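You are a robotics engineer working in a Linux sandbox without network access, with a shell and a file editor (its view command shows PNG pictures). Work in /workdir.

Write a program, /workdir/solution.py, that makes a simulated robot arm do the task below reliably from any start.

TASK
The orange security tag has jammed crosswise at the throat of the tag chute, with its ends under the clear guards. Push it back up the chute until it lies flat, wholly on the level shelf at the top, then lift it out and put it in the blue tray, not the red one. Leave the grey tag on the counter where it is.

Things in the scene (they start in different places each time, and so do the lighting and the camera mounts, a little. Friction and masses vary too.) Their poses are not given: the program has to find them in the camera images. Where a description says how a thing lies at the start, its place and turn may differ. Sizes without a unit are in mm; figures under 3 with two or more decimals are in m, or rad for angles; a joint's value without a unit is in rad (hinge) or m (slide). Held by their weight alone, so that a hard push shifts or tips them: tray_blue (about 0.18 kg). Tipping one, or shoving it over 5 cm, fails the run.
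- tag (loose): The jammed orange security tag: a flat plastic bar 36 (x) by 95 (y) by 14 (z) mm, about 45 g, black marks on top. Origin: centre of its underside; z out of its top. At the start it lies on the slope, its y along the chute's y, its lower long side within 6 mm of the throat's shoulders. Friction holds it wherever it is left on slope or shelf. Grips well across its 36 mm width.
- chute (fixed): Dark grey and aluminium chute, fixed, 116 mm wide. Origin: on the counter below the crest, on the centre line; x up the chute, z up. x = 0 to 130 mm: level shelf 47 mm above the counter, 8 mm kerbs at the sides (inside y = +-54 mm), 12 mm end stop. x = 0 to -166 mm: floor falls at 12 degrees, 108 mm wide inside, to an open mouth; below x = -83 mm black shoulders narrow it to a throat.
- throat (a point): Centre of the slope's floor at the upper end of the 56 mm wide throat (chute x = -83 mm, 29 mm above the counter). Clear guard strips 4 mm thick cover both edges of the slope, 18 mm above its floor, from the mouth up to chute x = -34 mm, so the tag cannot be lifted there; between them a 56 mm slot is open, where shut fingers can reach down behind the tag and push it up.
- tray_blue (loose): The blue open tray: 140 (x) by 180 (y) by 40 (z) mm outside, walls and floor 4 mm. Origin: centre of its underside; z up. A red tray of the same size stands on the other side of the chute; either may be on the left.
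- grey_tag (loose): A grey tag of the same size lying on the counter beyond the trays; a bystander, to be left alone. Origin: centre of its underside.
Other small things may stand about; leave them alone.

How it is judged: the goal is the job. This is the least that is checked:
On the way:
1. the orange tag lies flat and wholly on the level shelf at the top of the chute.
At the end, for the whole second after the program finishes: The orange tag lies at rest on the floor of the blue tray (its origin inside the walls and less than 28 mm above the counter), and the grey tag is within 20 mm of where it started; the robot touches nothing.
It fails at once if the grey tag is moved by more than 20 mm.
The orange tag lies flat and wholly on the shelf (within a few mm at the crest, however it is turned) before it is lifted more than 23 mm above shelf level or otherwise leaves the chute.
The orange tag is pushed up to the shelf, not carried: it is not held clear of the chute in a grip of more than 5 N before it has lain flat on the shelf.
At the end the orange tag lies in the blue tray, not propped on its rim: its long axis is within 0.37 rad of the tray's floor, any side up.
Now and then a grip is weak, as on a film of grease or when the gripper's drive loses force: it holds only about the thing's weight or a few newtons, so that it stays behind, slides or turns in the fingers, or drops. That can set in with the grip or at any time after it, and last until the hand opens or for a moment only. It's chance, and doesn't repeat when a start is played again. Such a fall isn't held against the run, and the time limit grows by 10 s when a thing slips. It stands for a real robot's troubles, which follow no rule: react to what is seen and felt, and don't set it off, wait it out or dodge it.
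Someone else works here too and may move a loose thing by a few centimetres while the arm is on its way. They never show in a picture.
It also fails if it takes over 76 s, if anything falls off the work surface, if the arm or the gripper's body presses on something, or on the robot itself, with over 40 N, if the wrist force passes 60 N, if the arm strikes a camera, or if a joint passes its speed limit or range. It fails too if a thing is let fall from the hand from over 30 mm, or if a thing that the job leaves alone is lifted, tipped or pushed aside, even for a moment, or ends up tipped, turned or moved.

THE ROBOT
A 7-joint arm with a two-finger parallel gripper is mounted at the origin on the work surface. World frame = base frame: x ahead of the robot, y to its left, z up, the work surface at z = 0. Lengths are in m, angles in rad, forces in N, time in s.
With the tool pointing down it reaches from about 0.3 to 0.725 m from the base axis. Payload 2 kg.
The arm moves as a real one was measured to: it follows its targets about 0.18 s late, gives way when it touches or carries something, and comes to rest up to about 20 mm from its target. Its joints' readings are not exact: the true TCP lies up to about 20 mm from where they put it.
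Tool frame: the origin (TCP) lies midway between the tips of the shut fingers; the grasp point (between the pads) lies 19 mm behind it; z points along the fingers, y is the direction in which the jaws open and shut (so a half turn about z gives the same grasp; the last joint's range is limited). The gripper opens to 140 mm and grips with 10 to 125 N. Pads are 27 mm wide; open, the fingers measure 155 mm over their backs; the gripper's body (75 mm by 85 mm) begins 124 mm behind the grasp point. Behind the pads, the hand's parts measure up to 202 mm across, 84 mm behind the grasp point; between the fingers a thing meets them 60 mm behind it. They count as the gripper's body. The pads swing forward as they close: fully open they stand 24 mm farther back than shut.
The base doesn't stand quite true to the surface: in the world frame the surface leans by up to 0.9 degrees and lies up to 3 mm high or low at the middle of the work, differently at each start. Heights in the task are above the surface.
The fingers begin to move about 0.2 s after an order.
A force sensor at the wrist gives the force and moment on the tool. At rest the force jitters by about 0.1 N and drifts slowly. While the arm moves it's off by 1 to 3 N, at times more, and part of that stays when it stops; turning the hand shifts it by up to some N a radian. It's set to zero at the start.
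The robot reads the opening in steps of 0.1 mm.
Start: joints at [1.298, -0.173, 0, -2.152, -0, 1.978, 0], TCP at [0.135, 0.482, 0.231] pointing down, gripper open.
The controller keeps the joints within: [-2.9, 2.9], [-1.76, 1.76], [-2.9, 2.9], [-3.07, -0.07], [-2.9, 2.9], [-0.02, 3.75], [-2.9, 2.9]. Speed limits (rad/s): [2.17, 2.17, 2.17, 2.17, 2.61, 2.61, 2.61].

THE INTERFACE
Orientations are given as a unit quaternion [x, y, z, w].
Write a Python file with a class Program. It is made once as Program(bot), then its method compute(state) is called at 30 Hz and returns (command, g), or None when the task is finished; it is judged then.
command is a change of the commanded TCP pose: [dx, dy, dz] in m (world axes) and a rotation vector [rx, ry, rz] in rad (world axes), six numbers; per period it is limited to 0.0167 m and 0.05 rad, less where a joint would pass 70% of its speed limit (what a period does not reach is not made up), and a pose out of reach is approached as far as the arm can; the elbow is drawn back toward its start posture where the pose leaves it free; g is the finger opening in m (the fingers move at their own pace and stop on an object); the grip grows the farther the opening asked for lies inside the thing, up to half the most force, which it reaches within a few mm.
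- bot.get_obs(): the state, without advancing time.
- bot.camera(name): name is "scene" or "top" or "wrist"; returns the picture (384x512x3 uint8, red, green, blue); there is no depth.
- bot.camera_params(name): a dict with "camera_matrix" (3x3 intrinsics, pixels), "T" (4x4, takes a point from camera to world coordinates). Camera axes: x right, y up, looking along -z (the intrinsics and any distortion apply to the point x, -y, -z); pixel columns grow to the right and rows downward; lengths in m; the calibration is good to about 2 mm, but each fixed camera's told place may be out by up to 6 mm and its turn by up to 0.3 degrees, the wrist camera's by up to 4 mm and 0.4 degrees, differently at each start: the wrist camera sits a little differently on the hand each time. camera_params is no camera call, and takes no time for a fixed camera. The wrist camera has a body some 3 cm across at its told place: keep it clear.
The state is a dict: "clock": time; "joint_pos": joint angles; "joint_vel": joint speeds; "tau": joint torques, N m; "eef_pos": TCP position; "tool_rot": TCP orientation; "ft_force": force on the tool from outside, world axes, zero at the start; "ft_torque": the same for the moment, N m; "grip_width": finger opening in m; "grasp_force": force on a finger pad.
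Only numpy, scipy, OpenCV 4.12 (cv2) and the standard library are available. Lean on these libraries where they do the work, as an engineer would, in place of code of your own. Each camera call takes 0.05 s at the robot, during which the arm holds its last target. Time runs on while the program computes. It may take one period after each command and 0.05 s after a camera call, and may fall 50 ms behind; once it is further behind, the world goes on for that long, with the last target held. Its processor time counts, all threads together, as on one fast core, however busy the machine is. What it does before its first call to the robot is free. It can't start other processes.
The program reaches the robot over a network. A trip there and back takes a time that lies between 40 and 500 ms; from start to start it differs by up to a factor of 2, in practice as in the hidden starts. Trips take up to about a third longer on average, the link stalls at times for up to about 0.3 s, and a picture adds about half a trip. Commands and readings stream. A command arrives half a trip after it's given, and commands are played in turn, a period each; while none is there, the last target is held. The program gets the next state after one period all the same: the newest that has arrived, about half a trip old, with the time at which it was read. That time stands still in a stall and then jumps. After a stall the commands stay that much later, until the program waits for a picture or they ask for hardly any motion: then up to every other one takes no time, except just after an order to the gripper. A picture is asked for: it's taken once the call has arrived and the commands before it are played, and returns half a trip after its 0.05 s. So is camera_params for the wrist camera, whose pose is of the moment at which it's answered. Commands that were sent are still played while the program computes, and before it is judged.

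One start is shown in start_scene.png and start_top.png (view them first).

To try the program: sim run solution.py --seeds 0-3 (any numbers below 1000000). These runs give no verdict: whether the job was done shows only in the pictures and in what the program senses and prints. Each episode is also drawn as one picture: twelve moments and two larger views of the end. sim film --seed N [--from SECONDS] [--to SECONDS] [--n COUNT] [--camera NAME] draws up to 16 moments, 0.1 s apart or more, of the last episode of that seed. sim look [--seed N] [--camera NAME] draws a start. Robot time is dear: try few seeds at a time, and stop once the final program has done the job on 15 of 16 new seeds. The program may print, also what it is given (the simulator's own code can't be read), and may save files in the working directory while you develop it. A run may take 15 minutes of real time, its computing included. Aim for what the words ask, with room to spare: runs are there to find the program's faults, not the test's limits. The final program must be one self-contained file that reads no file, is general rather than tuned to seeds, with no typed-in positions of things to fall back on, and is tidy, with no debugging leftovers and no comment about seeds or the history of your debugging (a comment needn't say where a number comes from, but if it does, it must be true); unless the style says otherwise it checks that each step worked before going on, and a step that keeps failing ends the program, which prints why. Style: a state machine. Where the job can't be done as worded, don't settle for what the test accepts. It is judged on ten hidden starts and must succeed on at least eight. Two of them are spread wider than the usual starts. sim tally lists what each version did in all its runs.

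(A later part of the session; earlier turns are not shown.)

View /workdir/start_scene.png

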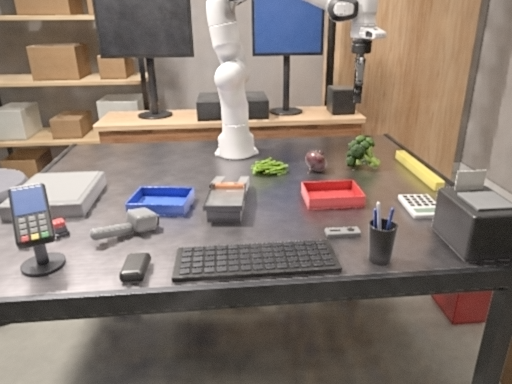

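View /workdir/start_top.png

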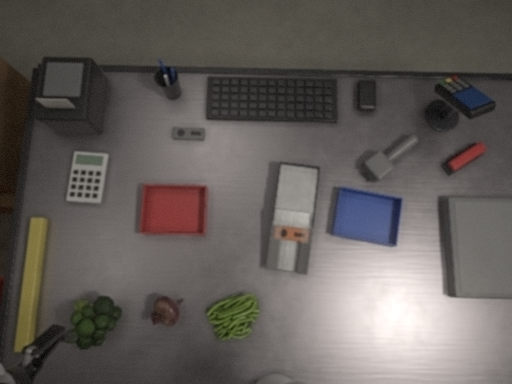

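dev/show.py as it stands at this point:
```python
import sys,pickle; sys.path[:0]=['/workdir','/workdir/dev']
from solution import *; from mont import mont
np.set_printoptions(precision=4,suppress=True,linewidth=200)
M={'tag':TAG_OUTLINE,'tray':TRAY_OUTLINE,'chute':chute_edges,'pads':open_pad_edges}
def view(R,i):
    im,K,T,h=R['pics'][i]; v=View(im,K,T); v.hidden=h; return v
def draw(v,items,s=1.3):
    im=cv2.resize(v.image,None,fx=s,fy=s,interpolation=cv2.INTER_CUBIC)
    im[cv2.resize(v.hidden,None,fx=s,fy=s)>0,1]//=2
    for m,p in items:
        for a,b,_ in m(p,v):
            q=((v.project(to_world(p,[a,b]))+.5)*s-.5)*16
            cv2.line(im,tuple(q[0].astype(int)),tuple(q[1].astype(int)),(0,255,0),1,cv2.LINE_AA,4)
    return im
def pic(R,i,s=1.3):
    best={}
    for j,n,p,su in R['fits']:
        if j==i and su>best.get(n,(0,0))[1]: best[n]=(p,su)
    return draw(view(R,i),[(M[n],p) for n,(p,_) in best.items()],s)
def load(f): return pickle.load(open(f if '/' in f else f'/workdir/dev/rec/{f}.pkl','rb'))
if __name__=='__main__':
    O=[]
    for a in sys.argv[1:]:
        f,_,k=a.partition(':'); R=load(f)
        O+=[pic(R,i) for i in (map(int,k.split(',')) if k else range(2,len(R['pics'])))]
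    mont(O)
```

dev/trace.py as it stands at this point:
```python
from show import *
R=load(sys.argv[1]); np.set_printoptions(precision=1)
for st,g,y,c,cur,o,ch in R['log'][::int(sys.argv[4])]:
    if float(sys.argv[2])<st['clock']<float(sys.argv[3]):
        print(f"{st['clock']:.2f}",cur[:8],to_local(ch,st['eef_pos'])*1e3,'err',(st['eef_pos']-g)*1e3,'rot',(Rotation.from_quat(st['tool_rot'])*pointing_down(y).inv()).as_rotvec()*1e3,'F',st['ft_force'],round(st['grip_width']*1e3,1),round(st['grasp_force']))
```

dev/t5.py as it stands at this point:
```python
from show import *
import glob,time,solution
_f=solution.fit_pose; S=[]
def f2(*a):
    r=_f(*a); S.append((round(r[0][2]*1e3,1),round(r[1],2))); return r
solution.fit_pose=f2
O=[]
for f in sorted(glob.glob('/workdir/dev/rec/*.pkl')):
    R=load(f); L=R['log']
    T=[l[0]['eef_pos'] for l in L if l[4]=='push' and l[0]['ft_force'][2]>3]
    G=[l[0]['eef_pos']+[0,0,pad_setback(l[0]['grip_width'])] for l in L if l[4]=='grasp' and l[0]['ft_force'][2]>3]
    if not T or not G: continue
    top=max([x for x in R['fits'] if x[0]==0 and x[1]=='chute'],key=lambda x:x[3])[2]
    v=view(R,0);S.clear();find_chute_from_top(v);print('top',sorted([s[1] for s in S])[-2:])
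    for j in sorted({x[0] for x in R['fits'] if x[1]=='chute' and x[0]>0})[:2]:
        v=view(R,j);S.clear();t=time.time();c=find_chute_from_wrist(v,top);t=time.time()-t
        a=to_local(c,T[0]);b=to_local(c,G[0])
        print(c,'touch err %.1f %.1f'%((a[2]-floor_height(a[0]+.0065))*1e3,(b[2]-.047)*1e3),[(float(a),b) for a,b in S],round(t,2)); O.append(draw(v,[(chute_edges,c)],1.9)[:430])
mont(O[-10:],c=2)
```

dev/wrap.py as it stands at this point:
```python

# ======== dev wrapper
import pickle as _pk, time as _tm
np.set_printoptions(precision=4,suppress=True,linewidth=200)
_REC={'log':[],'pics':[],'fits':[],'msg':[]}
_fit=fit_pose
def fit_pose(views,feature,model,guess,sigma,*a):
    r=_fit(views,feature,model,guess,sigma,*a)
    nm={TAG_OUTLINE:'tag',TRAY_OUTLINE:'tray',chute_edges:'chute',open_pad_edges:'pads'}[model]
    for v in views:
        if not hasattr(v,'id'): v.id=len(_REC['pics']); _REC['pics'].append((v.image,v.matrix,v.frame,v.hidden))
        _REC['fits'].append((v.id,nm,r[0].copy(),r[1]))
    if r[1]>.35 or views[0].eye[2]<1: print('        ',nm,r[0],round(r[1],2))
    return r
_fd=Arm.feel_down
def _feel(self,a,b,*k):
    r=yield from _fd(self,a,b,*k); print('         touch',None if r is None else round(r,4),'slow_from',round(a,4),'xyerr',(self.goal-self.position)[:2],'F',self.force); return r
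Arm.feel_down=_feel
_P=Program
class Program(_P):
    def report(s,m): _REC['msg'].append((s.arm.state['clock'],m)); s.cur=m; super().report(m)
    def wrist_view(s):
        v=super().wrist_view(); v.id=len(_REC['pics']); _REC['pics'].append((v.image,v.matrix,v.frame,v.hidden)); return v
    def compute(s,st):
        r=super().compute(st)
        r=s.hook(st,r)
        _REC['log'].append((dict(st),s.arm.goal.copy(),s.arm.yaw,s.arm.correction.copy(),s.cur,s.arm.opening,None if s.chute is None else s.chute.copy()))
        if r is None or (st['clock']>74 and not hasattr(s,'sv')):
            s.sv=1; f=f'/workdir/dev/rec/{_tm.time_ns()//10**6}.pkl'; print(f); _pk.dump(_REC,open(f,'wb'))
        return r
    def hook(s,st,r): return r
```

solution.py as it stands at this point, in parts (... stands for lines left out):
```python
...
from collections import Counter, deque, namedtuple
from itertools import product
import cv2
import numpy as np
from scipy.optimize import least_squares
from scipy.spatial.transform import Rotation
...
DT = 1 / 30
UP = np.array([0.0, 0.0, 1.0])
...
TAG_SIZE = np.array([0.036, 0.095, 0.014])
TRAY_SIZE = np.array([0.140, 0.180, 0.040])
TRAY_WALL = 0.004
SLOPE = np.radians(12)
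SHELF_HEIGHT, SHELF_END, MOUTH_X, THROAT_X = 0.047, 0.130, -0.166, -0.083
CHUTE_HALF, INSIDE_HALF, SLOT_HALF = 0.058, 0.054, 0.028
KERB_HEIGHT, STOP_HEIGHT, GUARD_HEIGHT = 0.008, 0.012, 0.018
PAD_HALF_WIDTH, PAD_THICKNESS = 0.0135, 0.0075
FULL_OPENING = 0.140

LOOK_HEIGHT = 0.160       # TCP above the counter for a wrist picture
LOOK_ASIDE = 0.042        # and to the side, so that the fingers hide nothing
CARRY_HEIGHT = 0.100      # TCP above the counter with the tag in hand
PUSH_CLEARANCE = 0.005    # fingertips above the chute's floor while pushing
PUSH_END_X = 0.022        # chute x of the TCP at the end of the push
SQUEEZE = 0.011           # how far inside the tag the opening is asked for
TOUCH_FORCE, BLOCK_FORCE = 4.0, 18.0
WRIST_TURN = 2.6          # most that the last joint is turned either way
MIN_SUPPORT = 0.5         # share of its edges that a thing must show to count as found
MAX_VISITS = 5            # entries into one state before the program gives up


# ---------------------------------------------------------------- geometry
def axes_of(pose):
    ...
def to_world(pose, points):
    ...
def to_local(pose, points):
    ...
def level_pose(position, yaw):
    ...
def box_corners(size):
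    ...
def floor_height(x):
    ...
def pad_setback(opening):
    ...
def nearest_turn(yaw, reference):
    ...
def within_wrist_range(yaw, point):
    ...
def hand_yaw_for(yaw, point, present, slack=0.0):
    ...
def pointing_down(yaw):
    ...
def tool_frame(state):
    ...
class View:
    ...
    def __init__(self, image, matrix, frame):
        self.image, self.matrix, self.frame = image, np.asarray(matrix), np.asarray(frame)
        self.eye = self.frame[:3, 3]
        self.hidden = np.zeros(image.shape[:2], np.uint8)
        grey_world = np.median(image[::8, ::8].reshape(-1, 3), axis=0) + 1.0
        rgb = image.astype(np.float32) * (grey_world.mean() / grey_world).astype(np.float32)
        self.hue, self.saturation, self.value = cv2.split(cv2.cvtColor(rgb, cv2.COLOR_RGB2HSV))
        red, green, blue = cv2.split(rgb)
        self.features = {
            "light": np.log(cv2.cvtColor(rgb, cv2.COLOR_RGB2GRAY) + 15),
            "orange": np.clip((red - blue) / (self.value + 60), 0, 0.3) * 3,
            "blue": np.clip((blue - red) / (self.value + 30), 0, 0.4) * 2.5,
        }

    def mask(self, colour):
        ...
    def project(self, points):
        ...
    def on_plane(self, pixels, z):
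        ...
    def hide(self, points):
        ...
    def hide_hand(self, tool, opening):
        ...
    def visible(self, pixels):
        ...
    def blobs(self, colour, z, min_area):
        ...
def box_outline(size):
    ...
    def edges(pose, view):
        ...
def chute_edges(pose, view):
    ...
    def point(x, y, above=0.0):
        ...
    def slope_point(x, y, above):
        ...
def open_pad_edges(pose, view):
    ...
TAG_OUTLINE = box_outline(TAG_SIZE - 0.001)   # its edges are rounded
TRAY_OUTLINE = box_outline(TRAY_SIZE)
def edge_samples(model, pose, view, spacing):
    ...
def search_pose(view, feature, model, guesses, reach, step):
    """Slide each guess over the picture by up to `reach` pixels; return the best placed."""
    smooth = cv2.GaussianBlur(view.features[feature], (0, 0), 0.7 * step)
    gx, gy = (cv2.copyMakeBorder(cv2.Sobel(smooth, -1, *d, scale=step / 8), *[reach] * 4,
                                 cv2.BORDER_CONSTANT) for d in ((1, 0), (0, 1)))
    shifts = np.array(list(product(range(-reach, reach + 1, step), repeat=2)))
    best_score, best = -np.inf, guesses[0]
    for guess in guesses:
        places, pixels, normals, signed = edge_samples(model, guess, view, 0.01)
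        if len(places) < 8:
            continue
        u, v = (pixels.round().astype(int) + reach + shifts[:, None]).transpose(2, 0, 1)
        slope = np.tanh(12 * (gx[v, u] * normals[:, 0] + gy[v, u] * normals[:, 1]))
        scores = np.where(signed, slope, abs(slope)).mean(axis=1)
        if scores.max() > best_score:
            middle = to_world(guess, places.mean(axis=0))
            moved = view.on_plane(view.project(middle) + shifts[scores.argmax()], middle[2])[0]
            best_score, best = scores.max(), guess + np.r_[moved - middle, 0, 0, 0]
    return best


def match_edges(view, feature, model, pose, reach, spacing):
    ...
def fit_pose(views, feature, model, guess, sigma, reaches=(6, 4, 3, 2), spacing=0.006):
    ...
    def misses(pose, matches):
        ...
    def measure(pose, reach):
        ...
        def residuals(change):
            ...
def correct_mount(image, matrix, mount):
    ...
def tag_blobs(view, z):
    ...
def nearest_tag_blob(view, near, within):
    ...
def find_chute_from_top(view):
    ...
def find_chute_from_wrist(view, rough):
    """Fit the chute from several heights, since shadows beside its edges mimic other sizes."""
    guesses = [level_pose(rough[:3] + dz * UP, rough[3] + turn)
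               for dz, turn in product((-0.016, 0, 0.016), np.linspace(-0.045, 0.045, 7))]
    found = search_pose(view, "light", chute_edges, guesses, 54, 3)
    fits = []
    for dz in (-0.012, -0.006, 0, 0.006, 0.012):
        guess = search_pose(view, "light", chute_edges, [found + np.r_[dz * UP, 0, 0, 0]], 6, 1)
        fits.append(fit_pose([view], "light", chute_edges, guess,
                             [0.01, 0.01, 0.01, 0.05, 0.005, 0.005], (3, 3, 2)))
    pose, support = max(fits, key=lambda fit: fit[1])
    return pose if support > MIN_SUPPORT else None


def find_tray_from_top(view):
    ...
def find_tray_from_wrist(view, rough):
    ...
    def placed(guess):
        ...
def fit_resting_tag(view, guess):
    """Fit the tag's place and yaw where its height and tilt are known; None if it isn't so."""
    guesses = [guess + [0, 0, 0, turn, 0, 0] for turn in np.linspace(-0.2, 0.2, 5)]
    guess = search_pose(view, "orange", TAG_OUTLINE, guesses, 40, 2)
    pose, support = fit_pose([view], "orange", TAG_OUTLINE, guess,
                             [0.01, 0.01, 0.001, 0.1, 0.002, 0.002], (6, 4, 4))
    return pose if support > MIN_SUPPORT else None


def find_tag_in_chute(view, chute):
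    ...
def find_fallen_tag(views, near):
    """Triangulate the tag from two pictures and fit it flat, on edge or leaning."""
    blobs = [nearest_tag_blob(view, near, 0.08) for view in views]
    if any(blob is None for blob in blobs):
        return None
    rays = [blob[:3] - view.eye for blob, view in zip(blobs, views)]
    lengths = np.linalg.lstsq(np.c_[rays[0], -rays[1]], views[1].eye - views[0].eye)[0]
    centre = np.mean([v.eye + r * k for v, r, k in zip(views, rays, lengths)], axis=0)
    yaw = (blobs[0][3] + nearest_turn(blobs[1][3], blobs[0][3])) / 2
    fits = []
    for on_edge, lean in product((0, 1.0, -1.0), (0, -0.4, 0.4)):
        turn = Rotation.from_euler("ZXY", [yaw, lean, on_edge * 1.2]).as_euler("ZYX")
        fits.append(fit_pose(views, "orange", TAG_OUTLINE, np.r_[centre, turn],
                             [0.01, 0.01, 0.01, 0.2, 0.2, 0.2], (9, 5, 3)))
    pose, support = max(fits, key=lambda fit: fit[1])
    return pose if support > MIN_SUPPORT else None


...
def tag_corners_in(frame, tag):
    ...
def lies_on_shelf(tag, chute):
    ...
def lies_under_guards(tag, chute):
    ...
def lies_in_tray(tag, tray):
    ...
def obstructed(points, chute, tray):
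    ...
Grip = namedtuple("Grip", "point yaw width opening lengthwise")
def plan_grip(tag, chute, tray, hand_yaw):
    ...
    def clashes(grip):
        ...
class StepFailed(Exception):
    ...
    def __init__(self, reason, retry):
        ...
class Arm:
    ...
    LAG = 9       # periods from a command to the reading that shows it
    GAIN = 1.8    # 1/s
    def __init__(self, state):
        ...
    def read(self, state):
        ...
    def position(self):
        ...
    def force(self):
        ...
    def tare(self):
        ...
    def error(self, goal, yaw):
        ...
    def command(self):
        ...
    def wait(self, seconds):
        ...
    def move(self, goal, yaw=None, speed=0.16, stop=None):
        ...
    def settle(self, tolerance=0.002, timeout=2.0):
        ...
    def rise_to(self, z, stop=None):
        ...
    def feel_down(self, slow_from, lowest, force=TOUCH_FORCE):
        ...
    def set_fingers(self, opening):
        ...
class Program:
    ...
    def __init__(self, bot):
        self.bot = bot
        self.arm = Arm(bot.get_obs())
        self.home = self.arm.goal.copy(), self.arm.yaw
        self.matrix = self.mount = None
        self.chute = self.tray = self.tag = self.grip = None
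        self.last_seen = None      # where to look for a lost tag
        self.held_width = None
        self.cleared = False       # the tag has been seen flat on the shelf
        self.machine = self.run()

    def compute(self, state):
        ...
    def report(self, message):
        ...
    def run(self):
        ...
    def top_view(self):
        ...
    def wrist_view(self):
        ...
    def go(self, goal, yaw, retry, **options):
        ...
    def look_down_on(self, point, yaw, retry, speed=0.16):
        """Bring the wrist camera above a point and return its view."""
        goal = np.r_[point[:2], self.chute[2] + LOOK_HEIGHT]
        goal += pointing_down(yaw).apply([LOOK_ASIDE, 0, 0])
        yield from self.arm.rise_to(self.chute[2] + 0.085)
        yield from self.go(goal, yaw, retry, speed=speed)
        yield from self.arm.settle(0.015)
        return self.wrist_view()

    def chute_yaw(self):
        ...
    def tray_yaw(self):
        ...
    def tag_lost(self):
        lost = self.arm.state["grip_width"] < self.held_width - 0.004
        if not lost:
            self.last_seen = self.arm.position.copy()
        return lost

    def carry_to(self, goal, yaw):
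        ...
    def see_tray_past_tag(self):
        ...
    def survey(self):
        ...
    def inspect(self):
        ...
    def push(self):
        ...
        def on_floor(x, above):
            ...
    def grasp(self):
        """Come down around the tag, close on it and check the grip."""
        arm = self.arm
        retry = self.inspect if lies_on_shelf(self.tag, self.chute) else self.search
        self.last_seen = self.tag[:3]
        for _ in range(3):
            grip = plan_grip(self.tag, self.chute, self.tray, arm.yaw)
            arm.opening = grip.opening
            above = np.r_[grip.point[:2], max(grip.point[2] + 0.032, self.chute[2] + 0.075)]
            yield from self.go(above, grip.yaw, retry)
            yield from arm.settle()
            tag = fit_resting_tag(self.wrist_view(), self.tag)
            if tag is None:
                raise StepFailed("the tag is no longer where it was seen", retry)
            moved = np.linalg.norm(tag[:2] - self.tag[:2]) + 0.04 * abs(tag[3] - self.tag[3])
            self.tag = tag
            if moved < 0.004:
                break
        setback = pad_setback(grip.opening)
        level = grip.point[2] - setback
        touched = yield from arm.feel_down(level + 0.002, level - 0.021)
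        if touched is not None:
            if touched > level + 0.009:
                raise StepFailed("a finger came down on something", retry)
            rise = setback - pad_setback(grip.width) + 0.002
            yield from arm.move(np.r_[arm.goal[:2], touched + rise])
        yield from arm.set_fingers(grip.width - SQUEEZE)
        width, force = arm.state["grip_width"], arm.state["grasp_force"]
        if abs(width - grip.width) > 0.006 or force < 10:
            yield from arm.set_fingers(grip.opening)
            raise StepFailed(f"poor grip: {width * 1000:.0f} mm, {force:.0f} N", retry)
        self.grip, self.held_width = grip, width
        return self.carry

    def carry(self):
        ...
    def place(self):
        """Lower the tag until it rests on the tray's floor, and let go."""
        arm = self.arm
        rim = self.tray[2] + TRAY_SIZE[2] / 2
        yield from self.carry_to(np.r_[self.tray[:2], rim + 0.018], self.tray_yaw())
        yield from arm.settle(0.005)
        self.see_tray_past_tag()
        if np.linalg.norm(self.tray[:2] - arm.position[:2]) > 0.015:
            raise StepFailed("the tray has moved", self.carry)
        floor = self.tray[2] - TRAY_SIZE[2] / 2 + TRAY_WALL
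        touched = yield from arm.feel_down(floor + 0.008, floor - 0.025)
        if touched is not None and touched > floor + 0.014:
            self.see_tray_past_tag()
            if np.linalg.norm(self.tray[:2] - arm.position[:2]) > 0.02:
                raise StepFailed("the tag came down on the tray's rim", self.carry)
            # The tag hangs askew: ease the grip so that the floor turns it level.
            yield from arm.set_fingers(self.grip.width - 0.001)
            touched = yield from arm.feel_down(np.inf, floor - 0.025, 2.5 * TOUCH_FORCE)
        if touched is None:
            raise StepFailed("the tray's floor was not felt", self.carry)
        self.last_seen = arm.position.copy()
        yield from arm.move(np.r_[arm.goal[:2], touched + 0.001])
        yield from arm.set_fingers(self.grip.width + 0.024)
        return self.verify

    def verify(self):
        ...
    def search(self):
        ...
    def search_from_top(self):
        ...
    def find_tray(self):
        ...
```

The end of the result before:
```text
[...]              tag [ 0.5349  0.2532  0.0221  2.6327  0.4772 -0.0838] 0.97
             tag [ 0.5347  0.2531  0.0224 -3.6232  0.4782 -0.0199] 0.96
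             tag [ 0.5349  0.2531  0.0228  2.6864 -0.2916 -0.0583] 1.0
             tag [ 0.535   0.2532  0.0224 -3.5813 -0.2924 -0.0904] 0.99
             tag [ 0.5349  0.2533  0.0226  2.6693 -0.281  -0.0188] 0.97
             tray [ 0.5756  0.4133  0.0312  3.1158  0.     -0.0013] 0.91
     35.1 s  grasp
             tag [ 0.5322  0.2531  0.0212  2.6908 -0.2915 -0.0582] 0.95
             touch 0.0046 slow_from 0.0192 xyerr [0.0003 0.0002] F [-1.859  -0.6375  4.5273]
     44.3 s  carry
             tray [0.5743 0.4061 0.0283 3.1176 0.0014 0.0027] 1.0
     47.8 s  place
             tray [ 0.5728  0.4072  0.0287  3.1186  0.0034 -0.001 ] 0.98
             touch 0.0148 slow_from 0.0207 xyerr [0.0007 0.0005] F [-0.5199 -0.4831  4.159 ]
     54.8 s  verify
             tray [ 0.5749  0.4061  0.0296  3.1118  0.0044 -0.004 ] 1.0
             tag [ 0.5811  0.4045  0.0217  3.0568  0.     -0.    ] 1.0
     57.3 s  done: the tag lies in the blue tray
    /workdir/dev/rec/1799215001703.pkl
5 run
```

```bash
cd /workdir; python3 dev/show.py 1799214968948:5,6,7,8 1799214949333:5,6 1799214969421:6,7,8  1799214968120:6,7,8; python3 dev/trace.py 1799214968120 27 44 10
```

View /workdir/m.png

```text
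27.23 carry [ 53.1 -35.4  97.1] err [25.4 55.7 -2.6] rot [-6.  -9.  -8.2] F [ 0.3  1.4 -1.6] 32.4 64
27.57 carry [  29.3 -111.7   97.4] err [26.8 59.1 -2.3] rot [-15.8   4.   -7.2] F [ 0.7 -0.2 -2.8] 32.4 64
27.90 search [  -0.8 -195.3  100.3] err [13.9 26.2  0.6] rot [-23.2  10.5  -7.5] F [ 0.6  1.2 -1.5] 25.0 0
28.23 search [ -16.8 -236.   100.6] err [ -0.9 -15.1   0.9] rot [-22.   11.5 -13.4] F [-0.1 -1.1 -0.7] 25.0 0
28.57 search [ -14.  -226.1   99.4] err [ 1.7 -5.3 -0.5] rot [-10.9   9.9  -4.3] F [ 0.2  0.  -0.6] 25.0 0
28.90 search [ -16.3 -220.6   99.7] err [ 16.8 -20.1 -13.6] rot [-1.3  9.3  0.2] F [ 0.5 -0.1 -0.5] 91.1 0
29.23 search [ -30.1 -196.8  114.3] err [ 36.  -36.  -24.8] rot [ 8.7  0.2 22.7] F [-0.1 -0.7 -0.4] 139.9 0
29.57 search [ -57.5 -155.1  143.2] err [ 31.9 -23.6 -14.9] rot [ 16.  -15.7  27.7] F [-0.3  1.2  0. ] 139.9 0
29.90 search [ -81.6 -127.8  162.4] err [9.4 0.1 2.2] rot [ 16.9 -21.6  28.6] F [ 0.5 -0.4  0.2] 139.9 0
30.23 search [ -88.5 -125.2  160.7] err [2.4 2.4 0.5] rot [ 18.4 -16.2  14.5] F [-0.1 -0.2 -0.2] 139.9 0
30.71 search [ -92.  -125.7  159.4] err [-1.1  1.8 -0.9] rot [ 6.7 -4.2  0.4] F [ 0.2 -0.1 -0.2] 139.9 0
31.04 search [ -92.6 -126.4  159.3] err [-10.1  -3.5  -0.9] rot [ 3.4 -2.4 -0.7] F [ 0.1 -0.1 -0.1] 139.9 0
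31.38 search [ -86.2 -118.9  161.1] err [-45.2 -18.7   0.9] rot [-0.2 -6.3 -2. ] F [ 0.1 -0.4 -0.8] 139.9 0
31.71 search [-45.4 -93.8 164.1] err [-44.2 -13.9   4. ] rot [ -2.4 -14.   -0.6] F [-0.2 -0.5 -0.1] 139.9 0
32.04 search [ -8.3 -75.9 160.1] err [-13.5   1.8   0.2] rot [-0.3 -8.   0.8] F [ 0.  -0.3 -0.3] 139.9 0
32.38 search [ -0.1 -75.4 159.5] err [-5.3  2.6 -0.4] rot [ 0.7 -2.2  1.3] F [-0.7 -0.6 -0.3] 139.9 0
32.71 search [  3.7 -76.5 160.9] err [-1.5  1.6  1. ] rot [ 0.8 -1.   0.8] F [ 0.2 -0.  -0. ] 139.9 0
33.04 grasp [  5.5 -78.5 160. ] err [ 0.3 -0.3  0.2] rot [ 0.8  0.2 -1.3] F [ 0.2 -0.  -0.2] 139.9 0
33.75 grasp [  5.8 -78.8 159.7] err [0.3 0.5 2.9] rot [ 0.3  0.6 68.3] F [ 0.4 -0.  -0.6] 123.9 0
34.08 grasp [  4.7 -80.4 156.9] err [-1.4  2.   7.8] rot [  0.    5.5 166.1] F [ 0.8 -0.2 -0.3] 76.0 0
34.42 grasp [  2.  -83.8 149.8] err [-5.   3.1 12.1] rot [  1.1  17.8 245.4] F [-0.3 -0.1 -0.9] 76.0 0
34.75 grasp [  0.9 -89.  139.7] err [-7.2  3.4 15.8] rot [  1.1  28.2 296.4] F [-0.3 -0.  -0.3] 76.0 0
35.08 grasp [  4.7 -96.1 126.6] err [-4.5  2.3 17.3] rot [ -4.   27.5 313.1] F [-0.8 -0.2 -0.2] 76.0 0
35.42 grasp [   7.3 -103.5  112.3] err [-2.9  0.4 16.7] rot [-11.   27.4 293.7] F [-0.2  0.3  0.1] 76.0 0
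35.75 grasp [   8.4 -110.2   99.1] err [-2.6 -1.8 14.5] rot [-18.3  27.9 240.4] F [ 0.6 -0.9 -0.4] 76.0 0
36.08 grasp [   9.1 -115.6   88.6] err [-2.3 -4.3 11.3] rot [-24.7  28.3 159.3] F [0.1 0.9 0.2] 76.0 0
36.42 grasp [   9.6 -118.6   82.1] err [-1.9 -6.3  7.3] rot [-28.3  28.   59.5] F [-0.3 -0.5 -0.4] 76.0 0
36.75 grasp [  10.3 -118.8   80.2] err [-1.3 -6.4  5.4] rot [-29.   26.2  10.6] F [ 0.  -0.5 -0.2] 76.0 0
37.08 grasp [  12.4 -115.7   76.2] err [ 0.8 -3.4  1.4] rot [-18.   12.8  -0.6] F [ 0.2 -0.  -0. ] 76.0 0
37.41 grasp [  12.7 -114.4   72.7] err [ 1.  -2.1 -2. ] rot [ -8.2   5.3 -10.6] F [ 0.3 -0.2  0. ] 76.0 0
37.75 grasp [  13.3 -113.1   71.9] err [ 1.6 -0.7 -2.9] rot [ -2.5   2.3 -13. ] F [ 0.1 -0.4 -0.4] 76.0 0
38.08 grasp [  13.6 -112.2   71.8] err [ 1.8  0.2 -3. ] rot [  0.1   1.5 -12.7] F [-0.1 -0.3 -0.3] 76.0 0
38.42 grasp [  13.8 -111.6   73. ] err [ 2.1  0.8 -1.8] rot [  2.2  -0.5 -12.5] F [ 0.  -0.2 -0.5] 76.0 0
38.89 grasp [  12.7 -111.2   74.4] err [0.9 1.2 3.3] rot [ 4.2 -1.8 -7.3] F [-0.2 -0.6  0.1] 76.0 0
39.23 grasp [  10.9 -110.6   71.2] err [-0.9  1.7  9. ] rot [ 5.5 -1.3 -3.8] F [ 0.2 -0.1 -0.1] 76.0 0
39.56 grasp [   8.4 -110.    65.5] err [-3.3  2.3 12.7] rot [ 6.  -3.4 -2.2] F [-0.1 -0.1 -0.2] 76.0 0
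39.89 grasp [   8.4 -109.9   58.2] err [-3.4  2.3 14.6] rot [ 6.1 -4.  -2. ] F [-0.5 -0.  -0. ] 76.0 0
40.23 grasp [   9.2 -110.2   47.7] err [-2.5  2.  13.5] rot [ 5.9 -2.1 -2.1] F [-0.2  0.2 -0.4] 76.0 0
40.56 grasp [  10.  -111.3   38.2] err [-1.6  1.  13.4] rot [ 3.  -0.8  0.3] F [-0.6 -0.7  0. ] 76.0 0
40.89 grasp [  10.8 -112.1   28.9] err [-0.8  0.1 13.4] rot [ 0.6 -0.2  2.4] F [-0.3 -0.1  0.2] 76.0 0
41.23 grasp [  11.5 -112.5   19.6] err [ 0.  -0.2 12.5] rot [-0.2  0.1  3.2] F [ 0.5 -0.4 -0. ] 76.0 0
41.56 grasp [  12.  -112.7   12.3] err [ 0.6 -0.4 14. ] rot [-0.3  0.2  3.3] F [ 0.1 -0.  -0.1] 76.0 0
41.89 grasp [  12.5 -112.8    3.9] err [ 1.1 -0.5  9.6] rot [-0.4  0.4  3.3] F [-0.2 -0.8  0.2] 76.0 0
42.23 grasp [  12.6 -112.7   -0.2] err [ 1.2 -0.5  9.5] rot [-0.1  0.5  3.3] F [-0.1 -0.7 -0.6] 76.0 0
42.56 grasp [  12.9 -112.8   -3.7] err [ 1.5 -0.5  9.9] rot [-0.  -0.1  3.2] F [ 0.  -0.3 -0.2] 76.0 0
42.89 grasp [  12.3 -112.6   -8. ] err [ 0.9 -0.3  9.7] rot [ 0.1 -0.   3.2] F [-0.  -0.2 -0.2] 76.0 0
43.23 grasp [  12.1 -112.5   -9. ] err [ 0.8 -0.3 -6.6] rot [ 0.4 -0.4  3.1] F [-1.4 -0.3  3.6] 76.0 2
43.56 grasp [  13.9 -112.7   -5.9] err [ 2.5 -0.4 -3.5] rot [-0.3 -5.5  3.4] F [ 0.  -0.2 -0.2] 76.0 0
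43.89 grasp [  16.3 -113.    -1.6] err [ 4.9 -0.6  0.8] rot [ -1.5 -12.5   3.9] F [-0.2 -0.1 -1.1] 32.4 64
```

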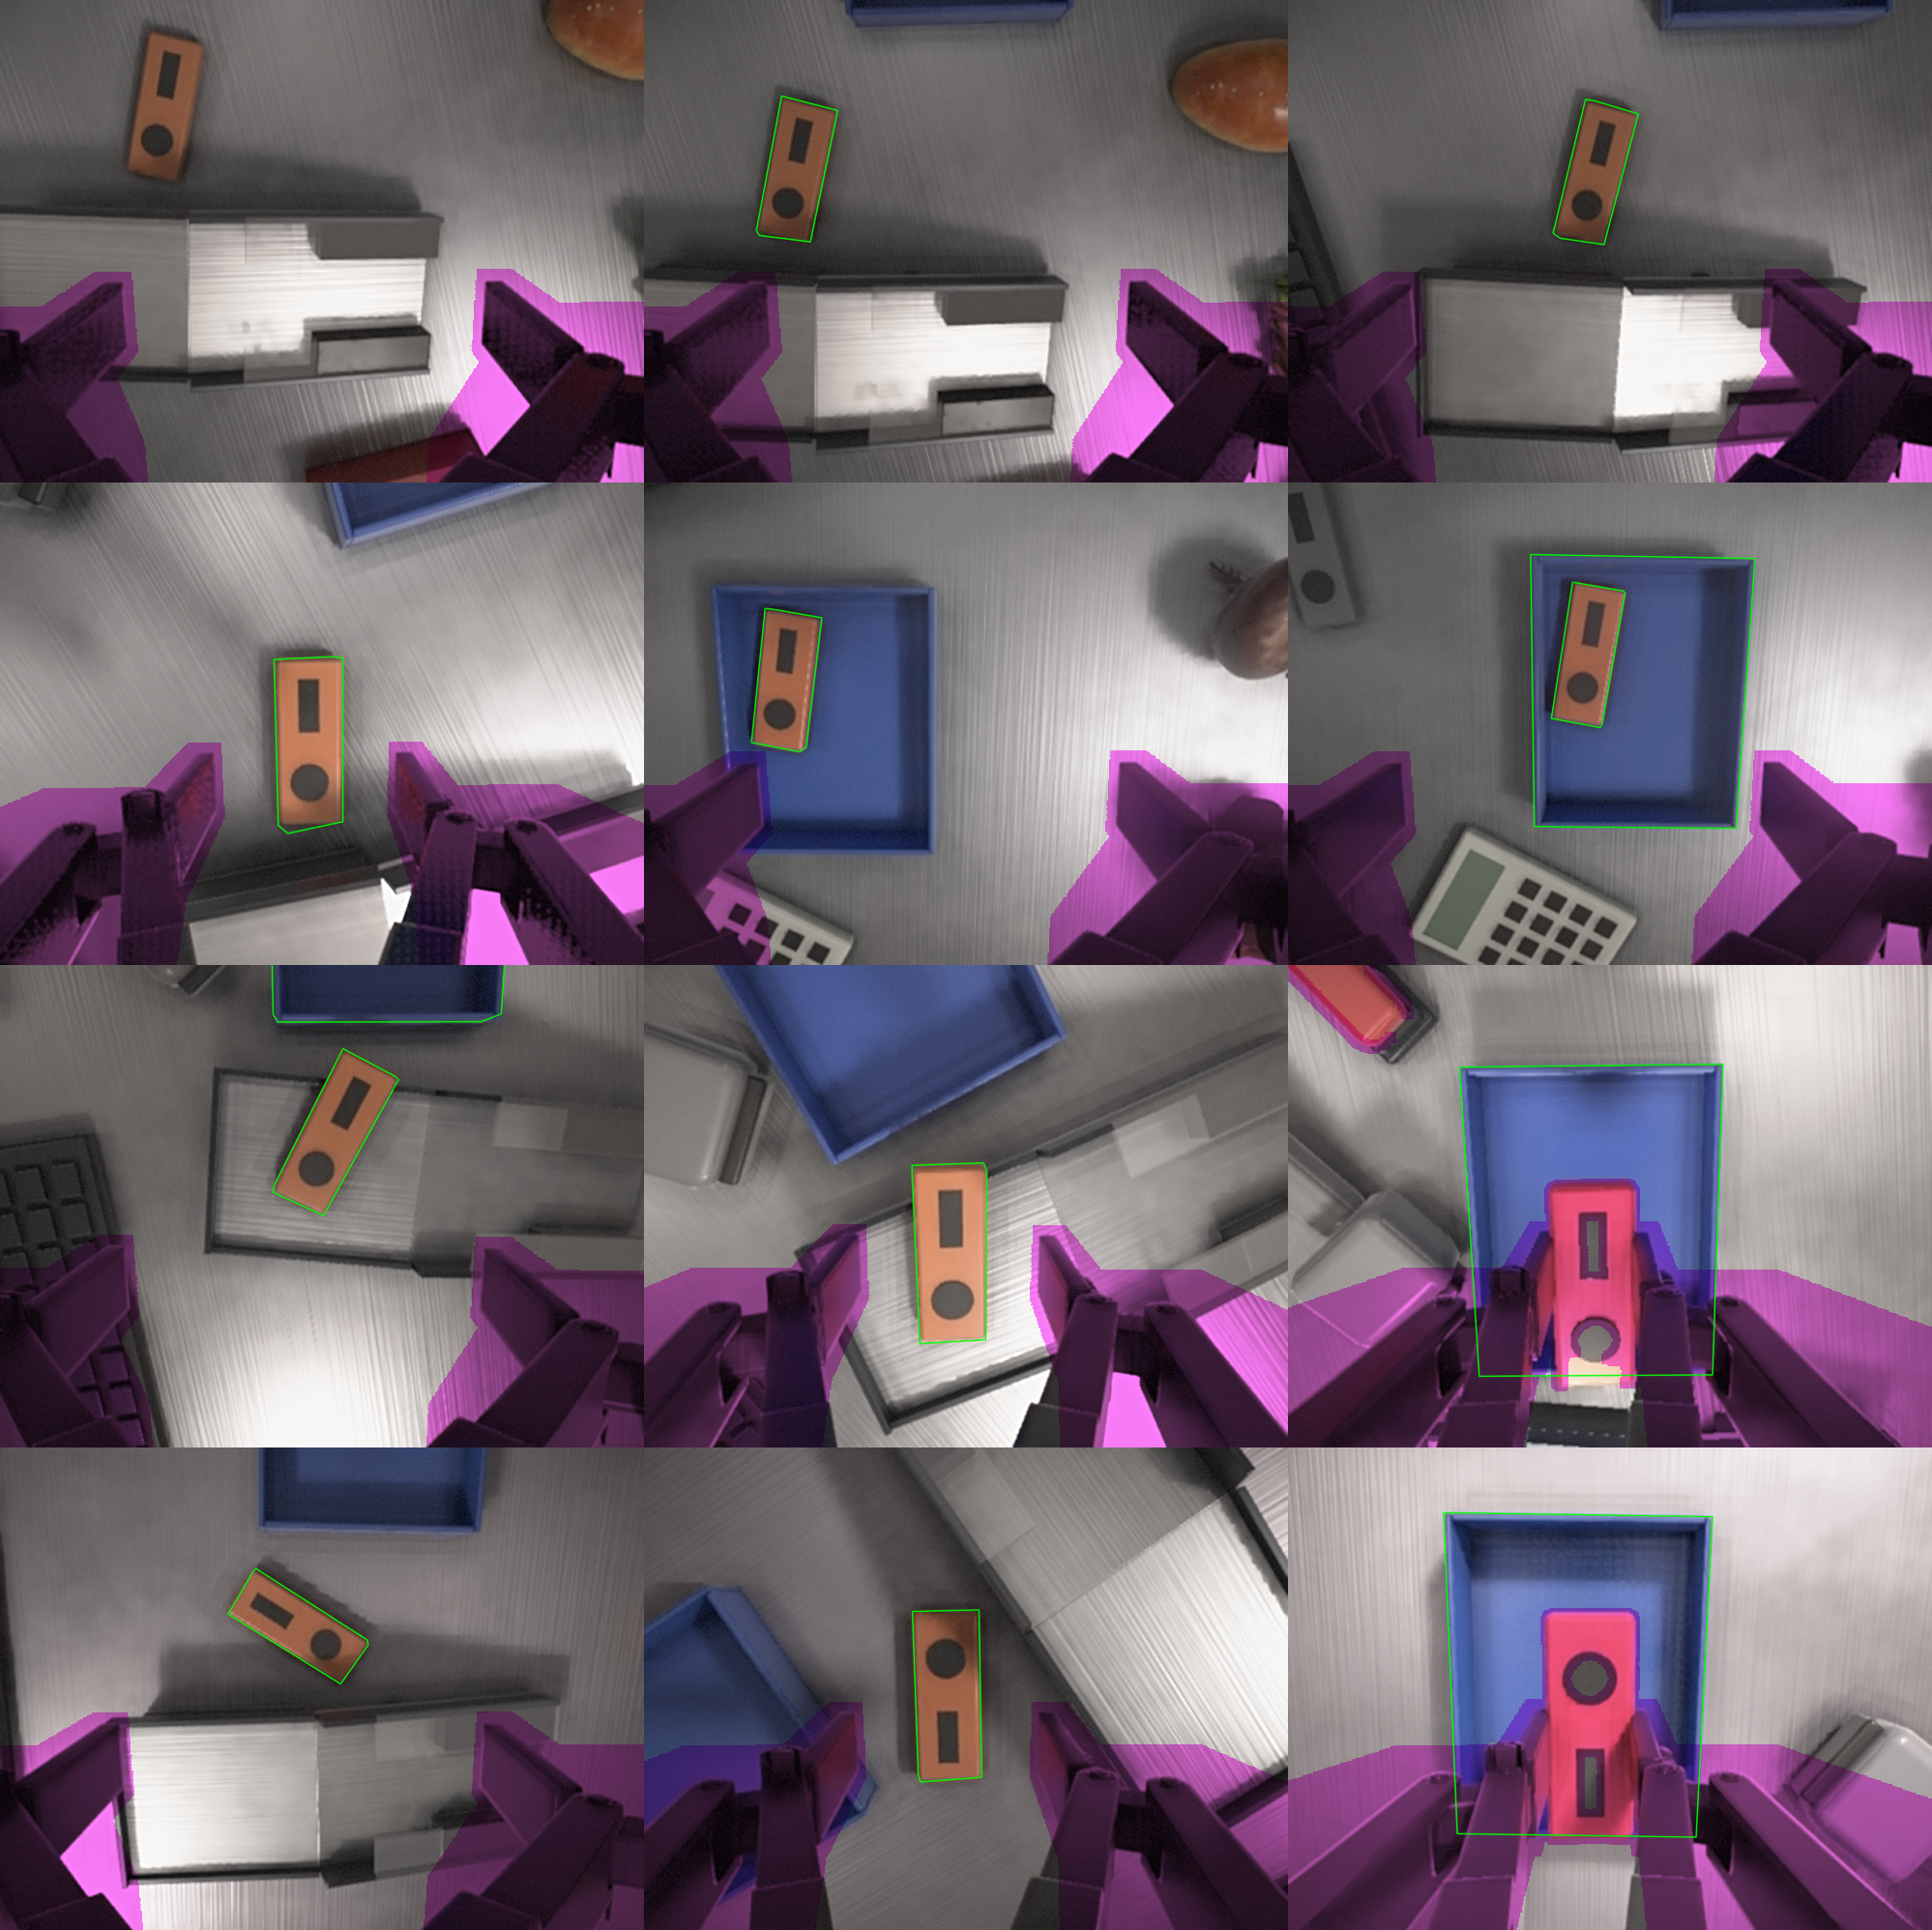

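```bash
cd /workdir; python3 - <<'E'
s=open('solution.py').read()
def rep(a,b,n=1):
    global s
    assert s.count(a)==n,(a,s.count(a)); s=s.replace(a,b)
rep('''        grey_world = np.median(image[::8, ::8].reshape(-1, 3), axis=0) + 1.0
        rgb = image.astype(np.float32) * (grey_world.mean() / grey_world).astype(np.float32)
''','''        sample = image[::8, ::8].reshape(-1, 3) + 1.0
        colourful = np.ptp(sample, axis=1) / sample.max(axis=1)
        grey = sample[colourful <= max(0.22, np.quantile(colourful, 0.3))].mean(axis=0)
        rgb = image.astype(np.float32) * (grey.mean() / grey).astype(np.float32)
''')
rep("abs(slope)).mean(axis=1)","abs(slope)).sum(axis=1)")
rep("for turn in np.linspace(-0.2, 0.2, 5)]","for turn in np.linspace(-1.5, 1.5, 31)]")
rep("SQUEEZE = 0.011           # how far inside the tag the opening is asked for\n","LOOK_RADII = 0.32, 0.73   # distances from the base that such a picture is taken within\n")
rep("LOOK_RADII = 0.32, 0.73   # distances from the base that such a picture is taken within\n","")
rep("CARRY_HEIGHT = ","LOOK_RADII = 0.32, 0.73   # and its least and greatest distance from the base\nCARRY_HEIGHT = ")
rep('''[LOOK_ASIDE, 0, 0])
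''','''[LOOK_ASIDE, 0, 0])
        radius = np.linalg.norm(goal[:2])
        goal[:2] *= np.clip(radius, *LOOK_RADII) / radius
''')
rep('''    pose, support = max(fits, key=lambda fit: fit[1])
    return pose if support > MIN_SUPPORT else None


# ---------------------------------------------------------------- judging''','''    pose, support = max(fits, key=lambda fit: fit[1] + 0.2 * abs(axes_of(fit[0])[2, 2]))
    return pose if support > MIN_SUPPORT else None


# ---------------------------------------------------------------- judging''')
rep('fit it flat, on edge or leaning."""','fit it: flat if in doubt, on edge or leaning."""')
rep('''        yield from arm.set_fingers(grip.width - SQUEEZE)
        width, force = arm.state["grip_width"], arm.state["grasp_force"]
        if abs(width - grip.width) > 0.006 or force < 10:
''','''        yield from arm.set_fingers(0.0)
        width, force = arm.state["grip_width"], arm.state["grasp_force"]
        side = TAG_SIZE[abs(TAG_SIZE - width).argmin()]
        if abs(width - side) > 0.007 or force < 10:
''')
rep("        self.grip, self.held_width = grip, width\n","        self.grip = grip._replace(width=side)\n")
rep("        self.held_width = None\n","")
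rep('''        lost = self.arm.state["grip_width"] < self.held_width - 0.004
        if not lost:
            self.last_seen = self.arm.position.copy()
        return lost
''','''        """Have the fingers shut on nothing? Notes where they last held the tag."""
        width = self.arm.state["grip_width"]
        if width > self.grip.width - 0.007:
            self.last_seen = self.arm.position.copy()
        return width < TAG_SIZE[2] / 3
''')
rep('''            yield from arm.set_fingers(self.grip.width - 0.001)
            touched = yield from arm.feel_down(np.inf, floor - 0.025, 2.5 * TOUCH_FORCE)
        if touched is None:
''','''            yield from arm.set_fingers(self.grip.width - 0.001)
            touched = yield from arm.feel_down(np.inf, floor - 0.025, 2.5 * TOUCH_FORCE)
        if touched is None:
            arm.opening = 0.0
''')
open('solution.py','w').write(s)
E
python3 dev/t5.py | cut -c1-90
cat > dev/drop.py <<'E'
_Q=Program
class Program(_Q):
    # puts the tag down on the tray's near rim, then lets it go
    first=True
    def carry(s):
        if not s.first: return (yield from _Q.carry(s))
        s.first=False
        d,turn,h=MODES[min(MODES,key=lambda k:abs(k-_REC['fits'][[f[3]>.6 for f in _REC['fits']].index(True)][2][0]))]
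        a=s.arm; z=s.chute[2]+.1
        yield from s.carry_to(np.r_[a.goal[:2],z],None)
        yield from s.carry_to(np.r_[s.tray[:2],z],s.tray_yaw()); yield from a.settle(.01); s.see_tray_past_tag()
        side=np.sign(to_local(s.tray,s.chute[:3])[1])
        yield from s.carry_to(to_world(s.tray,[0,side*(.088+d),h]),s.tray_yaw()+turn); yield from a.settle(.003)
        yield from a.set_fingers(.045); yield from a.set_fingers(0)
        raise StepFailed('TEST DROP',s.search)
E
(cat solution.py dev/wrap.py dev/drop.py; echo "MODES={.6047:(-.018,0,.035),.5731:(.02,.2,.035),.5658:(.028,1.57,.035),.553:(.0,1.3,.045)}") | sed 's/if r\[1\]>.35 or views\[0\].eye\[2\]<1/if nm!="chute" and nm!="pads"/' > dev/rund.py; sim run dev/rund.py --seeds 0,1,3,4 | grep -v -e drawn
```

```text
top [0.28, 0.88]
[0.6094 0.0057 0.0147 5.98   0.0003 0.0022] touch err -6.2 -4.5 [(10.5, 0.79), (11.0, 0.82
[ 0.6105  0.0052  0.011   5.9699 -0.017  -0.0008] touch err -0.5 -1.7 [(9.8, 0.79), (11.0,
top [0.45, 0.81]
[ 0.5916  0.145   0.009   0.2616 -0.0056 -0.0029] touch err -1.6 -2.7 [(9.0, 0.77), (9.1, 
[ 0.5921  0.1438  0.0087  0.2516 -0.0081 -0.0048] touch err -0.9 -2.4 [(8.6, 0.72), (8.7, 
top [0.4, 0.88]
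[ 0.5776  0.0097 -0.0023  0.0311 -0.0008 -0.0023] touch err 3.7 8.6 [(-2.3, 0.7), (-2.1, 0
[ 0.5778  0.0089 -0.0021  0.0398  0.0028 -0.0028] touch err 3.2 8.6 [(-3.8, 0.54), (-2.1, 
top [0.45, 0.84]
[ 0.569  -0.0771  0.012   6.0219 -0.0016  0.0002] touch err -1.5 -1.5 [(11.6, 0.94), (11.6
[ 0.5676 -0.0781  0.0109  6.0138 -0.0078 -0.0028] touch err 0.0 -0.7 [(10.6, 0.91), (10.8,
top [0.32, 0.82]
[ 0.5795 -0.1324  0.0069  6.0312 -0.0136  0.0006] touch err -2.5 -2.3 [(6.4, 0.86), (6.9, 
[ 0.5798 -0.1332  0.0059  6.0266 -0.0104  0.0004] touch err -1.8 -1.2 [(5.6, 0.82), (5.9, 
top [0.45, 0.81]
[ 0.5917  0.145   0.0088  0.2603 -0.0061 -0.003 ] touch err -1.3 -2.3 [(8.8, 0.76), (8.9, 
[ 0.5921  0.1439  0.0087  0.2499 -0.0085 -0.0055] touch err -1.0 -2.4 [(1.4, 0.62), (8.7, 
top [0.4, 0.88]
[ 0.5778  0.0111  0.0074  0.0339 -0.0058 -0.0006] touch err -5.3 -1.2 [(-2.3, 0.68), (-2.0
[ 0.5756  0.0086 -0.004   0.0344 -0.0032 -0.0033] touch err 5.3 10.4 [(-3.8, 0.78), (-4.0,
top [0.28, 0.88]
[ 0.6109  0.0054  0.0115  5.9745 -0.0179  0.0011] touch err -0.9 -2.3 [(10.9, 0.8), (11.5,
[ 0.6112  0.0046  0.0108  5.9694 -0.0173  0.0006] touch err -0.0 -1.4 [(10.8, 0.9), (10.8,
top [0.32, 0.82]
[ 0.5795 -0.1324  0.0068  6.0309 -0.0145 -0.0001] touch err -2.3 -2.2 [(6.5, 0.86), (6.8, 
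[ 0.5792 -0.1331  0.0052  6.026  -0.0106  0.0002] touch err -1.2 -0.4 [(5.1, 0.82), (5.2, 
top [0.45, 0.84]
[ 0.569  -0.077   0.0122  6.022  -0.0009 -0.    ] touch err -1.8 -1.5 [(11.6, 0.94), (11.6
[ 0.5676 -0.078   0.0105  6.0134 -0.0085 -0.0016] touch err 0.4 -0.3 [(10.5, 0.92), (10.7,
seed 0: ran (63.68 s, 1.23 s of it while the program computed)
  peaks (forces smoothed over 0.04 s; joint_speed as a share of its limit): {'wrist_N': 5.52, 'joint_speed': 0.29}
  printed:
      0.0 s  survey
             tray [ 0.441  -0.2657  0.0185  2.9464  0.0011 -0.0001] 0.99
      0.0 s  inspect
             tag [ 0.5491  0.0281  0.0503  5.9942 -0.2094  0.    ] 0.92
      4.7 s  push
             touch 0.0339 slow_from 0.0452 xyerr [-0.0001  0.0006] F [-2.6082 -0.2637  4.15  ]
     16.1 s  inspect
             tag [ 0.6635 -0.0087  0.0677  5.9583 -0.0001  0.0003] 1.0
     18.0 s  grasp
             tag [ 0.6628 -0.0081  0.0674  5.97   -0.0001  0.0002] 1.0
             touch 0.0517 slow_from 0.0641 xyerr [0.0005 0.0007] F [-2.1192  0.2382  4.2489]
     25.9 s  carry
             tray [ 0.4393 -0.2796  0.0263  2.9256 -0.0007  0.0032] 1.0
     34.5 s  carry failed: TEST DROP
     34.5 s  search
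             tag [ 0.4422 -0.238   0.0369  2.8361  0.1002 -0.4068] 1.0
             tag [ 0.4422 -0.238   0.037   2.8373  0.098  -0.4085] 1.0
             tag [ 0.4417 -0.238   0.0384  2.9067 -0.06   -0.4153] 1.0
             tag [ 0.4419 -0.2382  0.0386  2.7104  0.3816 -0.4316] 0.93
             tag [ 0.4419 -0.2382  0.0388  2.7008  0.3871 -0.4546] 0.94
             tag [ 0.442  -0.238   0.0387 -3.5478  0.3425 -0.4111] 0.94
             tag [ 0.4418 -0.238   0.0382  2.922  -0.0999 -0.4082] 1.0
             tag [ 0.4418 -0.2383  0.0382 -3.3266 -0.1606 -0.4286] 0.99
             tag [ 0.4424 -0.237   0.0371  2.9626 -0.3746 -0.2646] 0.85
             tray [ 0.4401 -0.2807  0.0275  2.926   0.0023  0.0037] 0.94
     40.5 s  grasp
             tag [ 0.4413 -0.2361  0.0373  2.8357  0.1004 -0.4068] 0.96
             touch None slow_from 0.0334 xyerr [ 0.0002 -0.0003] F [ 0.2818 -0.3463  0.117 ]
     49.5 s  carry
             tray [ 0.4361 -0.2795  0.0258  2.9371 -0.0011  0.0022] 1.0
     52.2 s  place
             tray [ 0.4359 -0.278   0.0266  2.9386  0.004   0.0106] 1.0
             touch 0.0094 slow_from 0.0186 xyerr [0.0003 0.0001] F [-1.3593  0.9085  4.1485]
     59.0 s  verify
             tray [ 0.437  -0.2811  0.0268  2.9351  0.0036  0.0085] 1.0
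             tag [ 0.4413 -0.2828  0.0187  2.8673  0.     -0.    ] 1.0
     62.0 s  done: the tag lies in the blue tray
    /workdir/dev/rec/1799215158237.pkl
seed 1: ran (67.58 s, 1.33 s of it while the program computed)
  peaks (forces smoothed over 0.04 s; joint_speed as a share of its limit): {'wrist_N': 25.6, 'joint_speed': 0.37}
  printed:
      0.0 s  survey
             tray [ 0.5193  0.3849  0.0186 -0.0054 -0.0005 -0.0003] 0.99
      0.0 s  inspect
             tag [ 0.5282  0.1298  0.0483  0.2488 -0.2094  0.    ] 0.9
      4.3 s  push
             touch 0.0322 slow_from 0.0445 xyerr [-0.0006  0.0005] F [-1.6584 -0.7962  6.0427]
     16.2 s  inspect
             tag [ 0.6401  0.159   0.0625  0.2549 -0.0001  0.0002] 0.99
     18.1 s  grasp
             tag [ 0.6405  0.1607  0.0623  0.2591 -0.0001  0.0001] 1.0
             touch 0.0482 slow_from 0.059 xyerr [0.0006 0.0005] F [-1.2593 -0.1567  4.1556]
     26.0 s  carry
             tray [ 0.5353  0.3705  0.0282 -0.0081 -0.0014 -0.0009] 0.99
     32.5 s  carry failed: TEST DROP
     32.5 s  search
             tag [ 0.5404  0.2223  0.0244 -0.0201  0.0367 -0.059 ] 0.73
             tag [ 0.5407  0.2223  0.0235 -0.0157  0.1292 -0.0335] 0.73
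             tag [ 0.5405  0.2226  0.0243 -0.0184  0.036  -0.0428] 0.73
             tag [ 0.5407  0.2243  0.0243 -0.0703  0.1704 -0.2347] 0.7
             tag [ 0.5414  0.2307  0.0205 -0.2365  0.3364 -0.5151] 0.56
             tag [0.5415 0.2294 0.0113 0.2787 0.2385 0.8167] 0.53
             tag [ 0.5409  0.2218  0.0224 -0.0146 -0.5547  0.0154] 0.71
             tag [ 0.5418  0.2364  0.0177  0.2577 -0.5911 -0.6228] 0.61
             tag [ 0.541   0.2221  0.0216 -0.0511 -0.554   0.099 ] 0.72
             tray [ 0.5372  0.3766  0.0278  0.0014  0.0007 -0.002 ] 0.87
     39.6 s  grasp
             tag [ 0.5389  0.2201  0.0245 -0.0133  0.036  -0.0428] 0.65
             touch 0.0016 slow_from 0.0208 xyerr [ 0.0002 -0.0007] F [-2.16   -0.7042  4.7695]
     48.8 s  carry
     49.5 s  carry failed: the way is blocked
     49.5 s  carry
             tray [ 0.5364  0.3709  0.0257 -0.0035 -0.0013 -0.0047] 0.99
     53.6 s  place
             tray [ 0.5338  0.3714  0.0273 -0.0013 -0.0033  0.0035] 0.98
             touch 0.0475 slow_from 0.0193 xyerr [0.0032 0.0011] F [-0.174   0.001   4.0443]
             tray [ 0.5336  0.3723  0.0263 -0.0013 -0.0007 -0.0001] 0.96
             touch 0.0191 slow_from inf xyerr [-0.002  -0.0008] F [-1.84   -0.8066 10.3046]
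     63.6 s  verify
             tray [ 0.536   0.3704  0.0282 -0.0108 -0.0037 -0.0029] 0.99
             tag [0.5413 0.3724 0.0187 3.1245 0.     0.0001] 1.0
     65.9 s  done: the tag lies in the blue tray
    /workdir/dev/rec/1799215163998.pkl
seed 3: ran (66.51 s, 1.19 s of it while the program computed)
  peaks (forces smoothed over 0.04 s; joint_speed as a share of its limit): {'wrist_N': 8.01, 'joint_speed': 0.42}; upsets: ['tray_blue was moved 25 mm at 6.0 s']
  printed:
      0.0 s  survey
             tray [ 0.5502 -0.2678  0.0189  0.0119 -0.0004  0.0002] 0.99
      0.0 s  inspect
             tag [ 0.512   0.0094  0.04    0.0093 -0.2094  0.0001] 0.95
      4.6 s  push
             touch 0.0265 slow_from 0.0338 xyerr [0.0005 0.001 ] F [-2.2426  0.1104  5.5653]
     16.2 s  inspect
             tag [0.6351 0.0122 0.0541 0.0331 0.0001 0.0002] 0.87
     18.8 s  grasp
             tag [0.6317 0.0146 0.0587 0.0275 0.     0.0005] 1.0
             tag [ 0.6311  0.0141  0.0604  0.0257 -0.0001  0.0006] 1.0
             touch 0.048 slow_from 0.0552 xyerr [-0.0004 -0.0001] F [-1.5748  0.0037  4.3186]
     29.9 s  carry
             tray [ 0.5431 -0.256   0.0215 -0.0051 -0.0029 -0.0112] 0.99
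     36.4 s  carry failed: TEST DROP
     36.4 s  search
             tag [ 0.5431 -0.1125  0.0088  1.1871  0.1845 -0.0048] 0.95
             tag [ 0.5431 -0.1125  0.0087  1.1816  0.1889 -0.0181] 0.94
             tag [ 0.543  -0.1124  0.0086  1.1948  0.1873  0.0125] 0.94
             tag [ 0.5432 -0.1123  0.0104  1.1848  0.3189 -0.0005] 0.89
             tag [ 0.5433 -0.1125  0.0088  1.1531  0.2467 -0.0779] 0.92
             tag [ 0.5428 -0.1122  0.0084  1.2315  0.2658  0.0949] 0.91
             tag [ 0.543  -0.1125  0.0084  1.1837 -0.5313  0.0172] 0.91
             tag [ 0.543  -0.1126  0.0088  1.2235 -0.5446 -0.0855] 0.92
             tag [ 0.5428 -0.1124  0.0085  1.1554 -0.5324  0.0884] 0.9
             tray [ 0.5442 -0.2573  0.0244 -0.0088 -0.0002 -0.0103] 0.99
     43.5 s  grasp
             tag [ 0.542  -0.1115  0.0116  1.1898  0.1848 -0.005 ] 0.99
             touch -0.0029 slow_from 0.0052 xyerr [-0.0005 -0.0003] F [-1.7059  0.0162  4.0969]
     53.2 s  carry
             tray [ 0.5422 -0.2573  0.0223 -0.0105 -0.004  -0.0165] 1.0
     56.2 s  place
             tray [ 0.5418 -0.2563  0.0209 -0.005  -0.0071 -0.0195] 0.98
             touch 0.0067 slow_from 0.0129 xyerr [-0.0006  0.0004] F [-1.0087  0.2189  4.0762]
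     62.1 s  verify
             tray [ 0.5405 -0.2603  0.0214 -0.0074 -0.0038 -0.0109] 1.0
             tag [ 0.5413 -0.257   0.0135  3.0893 -0.      0.0001] 1.0
     64.9 s  done: the tag lies in the blue tray
    /workdir/dev/rec/1799215161318.pkl
seed 4: ran (62.58 s, 1.12 s of it while the program computed)
  peaks (forces smoothed over 0.04 s; joint_speed as a share of its limit): {'wrist_N': 11.0, 'joint_speed': 0.46}
  printed:
      0.0 s  survey
             tray [0.5599 0.4109 0.018  3.1129 0.0008 0.0004] 0.97
      0.0 s  inspect
             tag [ 0.5058 -0.0611  0.0513  5.995  -0.2094 -0.    ] 0.87
      4.6 s  push
             touch 0.0357 slow_from 0.0473 xyerr [-0.0008  0.0001] F [-1.9066  0.3283  4.2581]
     16.4 s  inspect
             tag [ 0.62   -0.0912  0.0657  6.0129 -0.0001  0.0001] 1.0
     18.3 s  grasp
             tag [ 0.6191 -0.0897  0.0656  6.0199 -0.0001 -0.0001] 0.99
             touch 0.0522 slow_from 0.0621 xyerr [0.0004 0.0006] F [-1.1039  0.2021  4.2177]
     24.9 s  carry
             tray [0.5744 0.4067 0.0292 3.1167 0.0016 0.0035] 0.99
     34.2 s  carry failed: TEST DROP
     34.2 s  search
             tag [0.5656 0.2658 0.0217 1.461  0.2278 0.0099] 1.0
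             tag [ 0.5657  0.2658  0.0222  1.4552  0.2139 -0.0097] 1.0
             tag [0.5656 0.2658 0.0218 1.4639 0.2402 0.0219] 1.0
             tag [0.5657 0.2659 0.0226 1.4618 0.3899 0.0081] 1.0
             tag [ 0.5659  0.2658  0.0236  1.4311  0.394  -0.0543] 0.99
             tag [0.5655 0.2659 0.0233 1.4956 0.3875 0.0781] 1.0
             tag [ 0.5656  0.2657  0.0217  1.455  -0.487   0.0107] 0.99
             tag [ 0.5658  0.2656  0.0231  1.4901 -0.506  -0.0695] 1.0
             tag [ 0.5655  0.2657  0.0225  1.4162 -0.5025  0.095 ] 0.98
             tray [ 0.576   0.4111  0.031   3.1201  0.0036 -0.0066] 0.87
     39.8 s  grasp
             tag [ 0.5646  0.2672  0.0197  1.4562  0.2138 -0.01  ] 0.91
             touch 0.0043 slow_from 0.0186 xyerr [-0. -0.] F [-1.2828 -0.6132  4.9631]
     48.5 s  carry
             tray [0.5731 0.4064 0.0292 3.1162 0.0013 0.0029] 0.99
     51.9 s  place
             tray [ 0.5725  0.407   0.0294  3.118   0.0024 -0.0021] 0.98
             touch 0.0144 slow_from 0.0214 xyerr [0.0001 0.0001] F [-0.9412 -0.8612  4.1336]
     58.4 s  verify
             tray [ 0.575   0.406   0.0299  3.1128  0.0074 -0.0033] 0.99
             tag [ 0.5804  0.414   0.0216  3.0203  0.     -0.    ] 1.0
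     60.9 s  done: the tag lies in the blue tray
    /workdir/dev/rec/1799215158558.pkl
4 run
```

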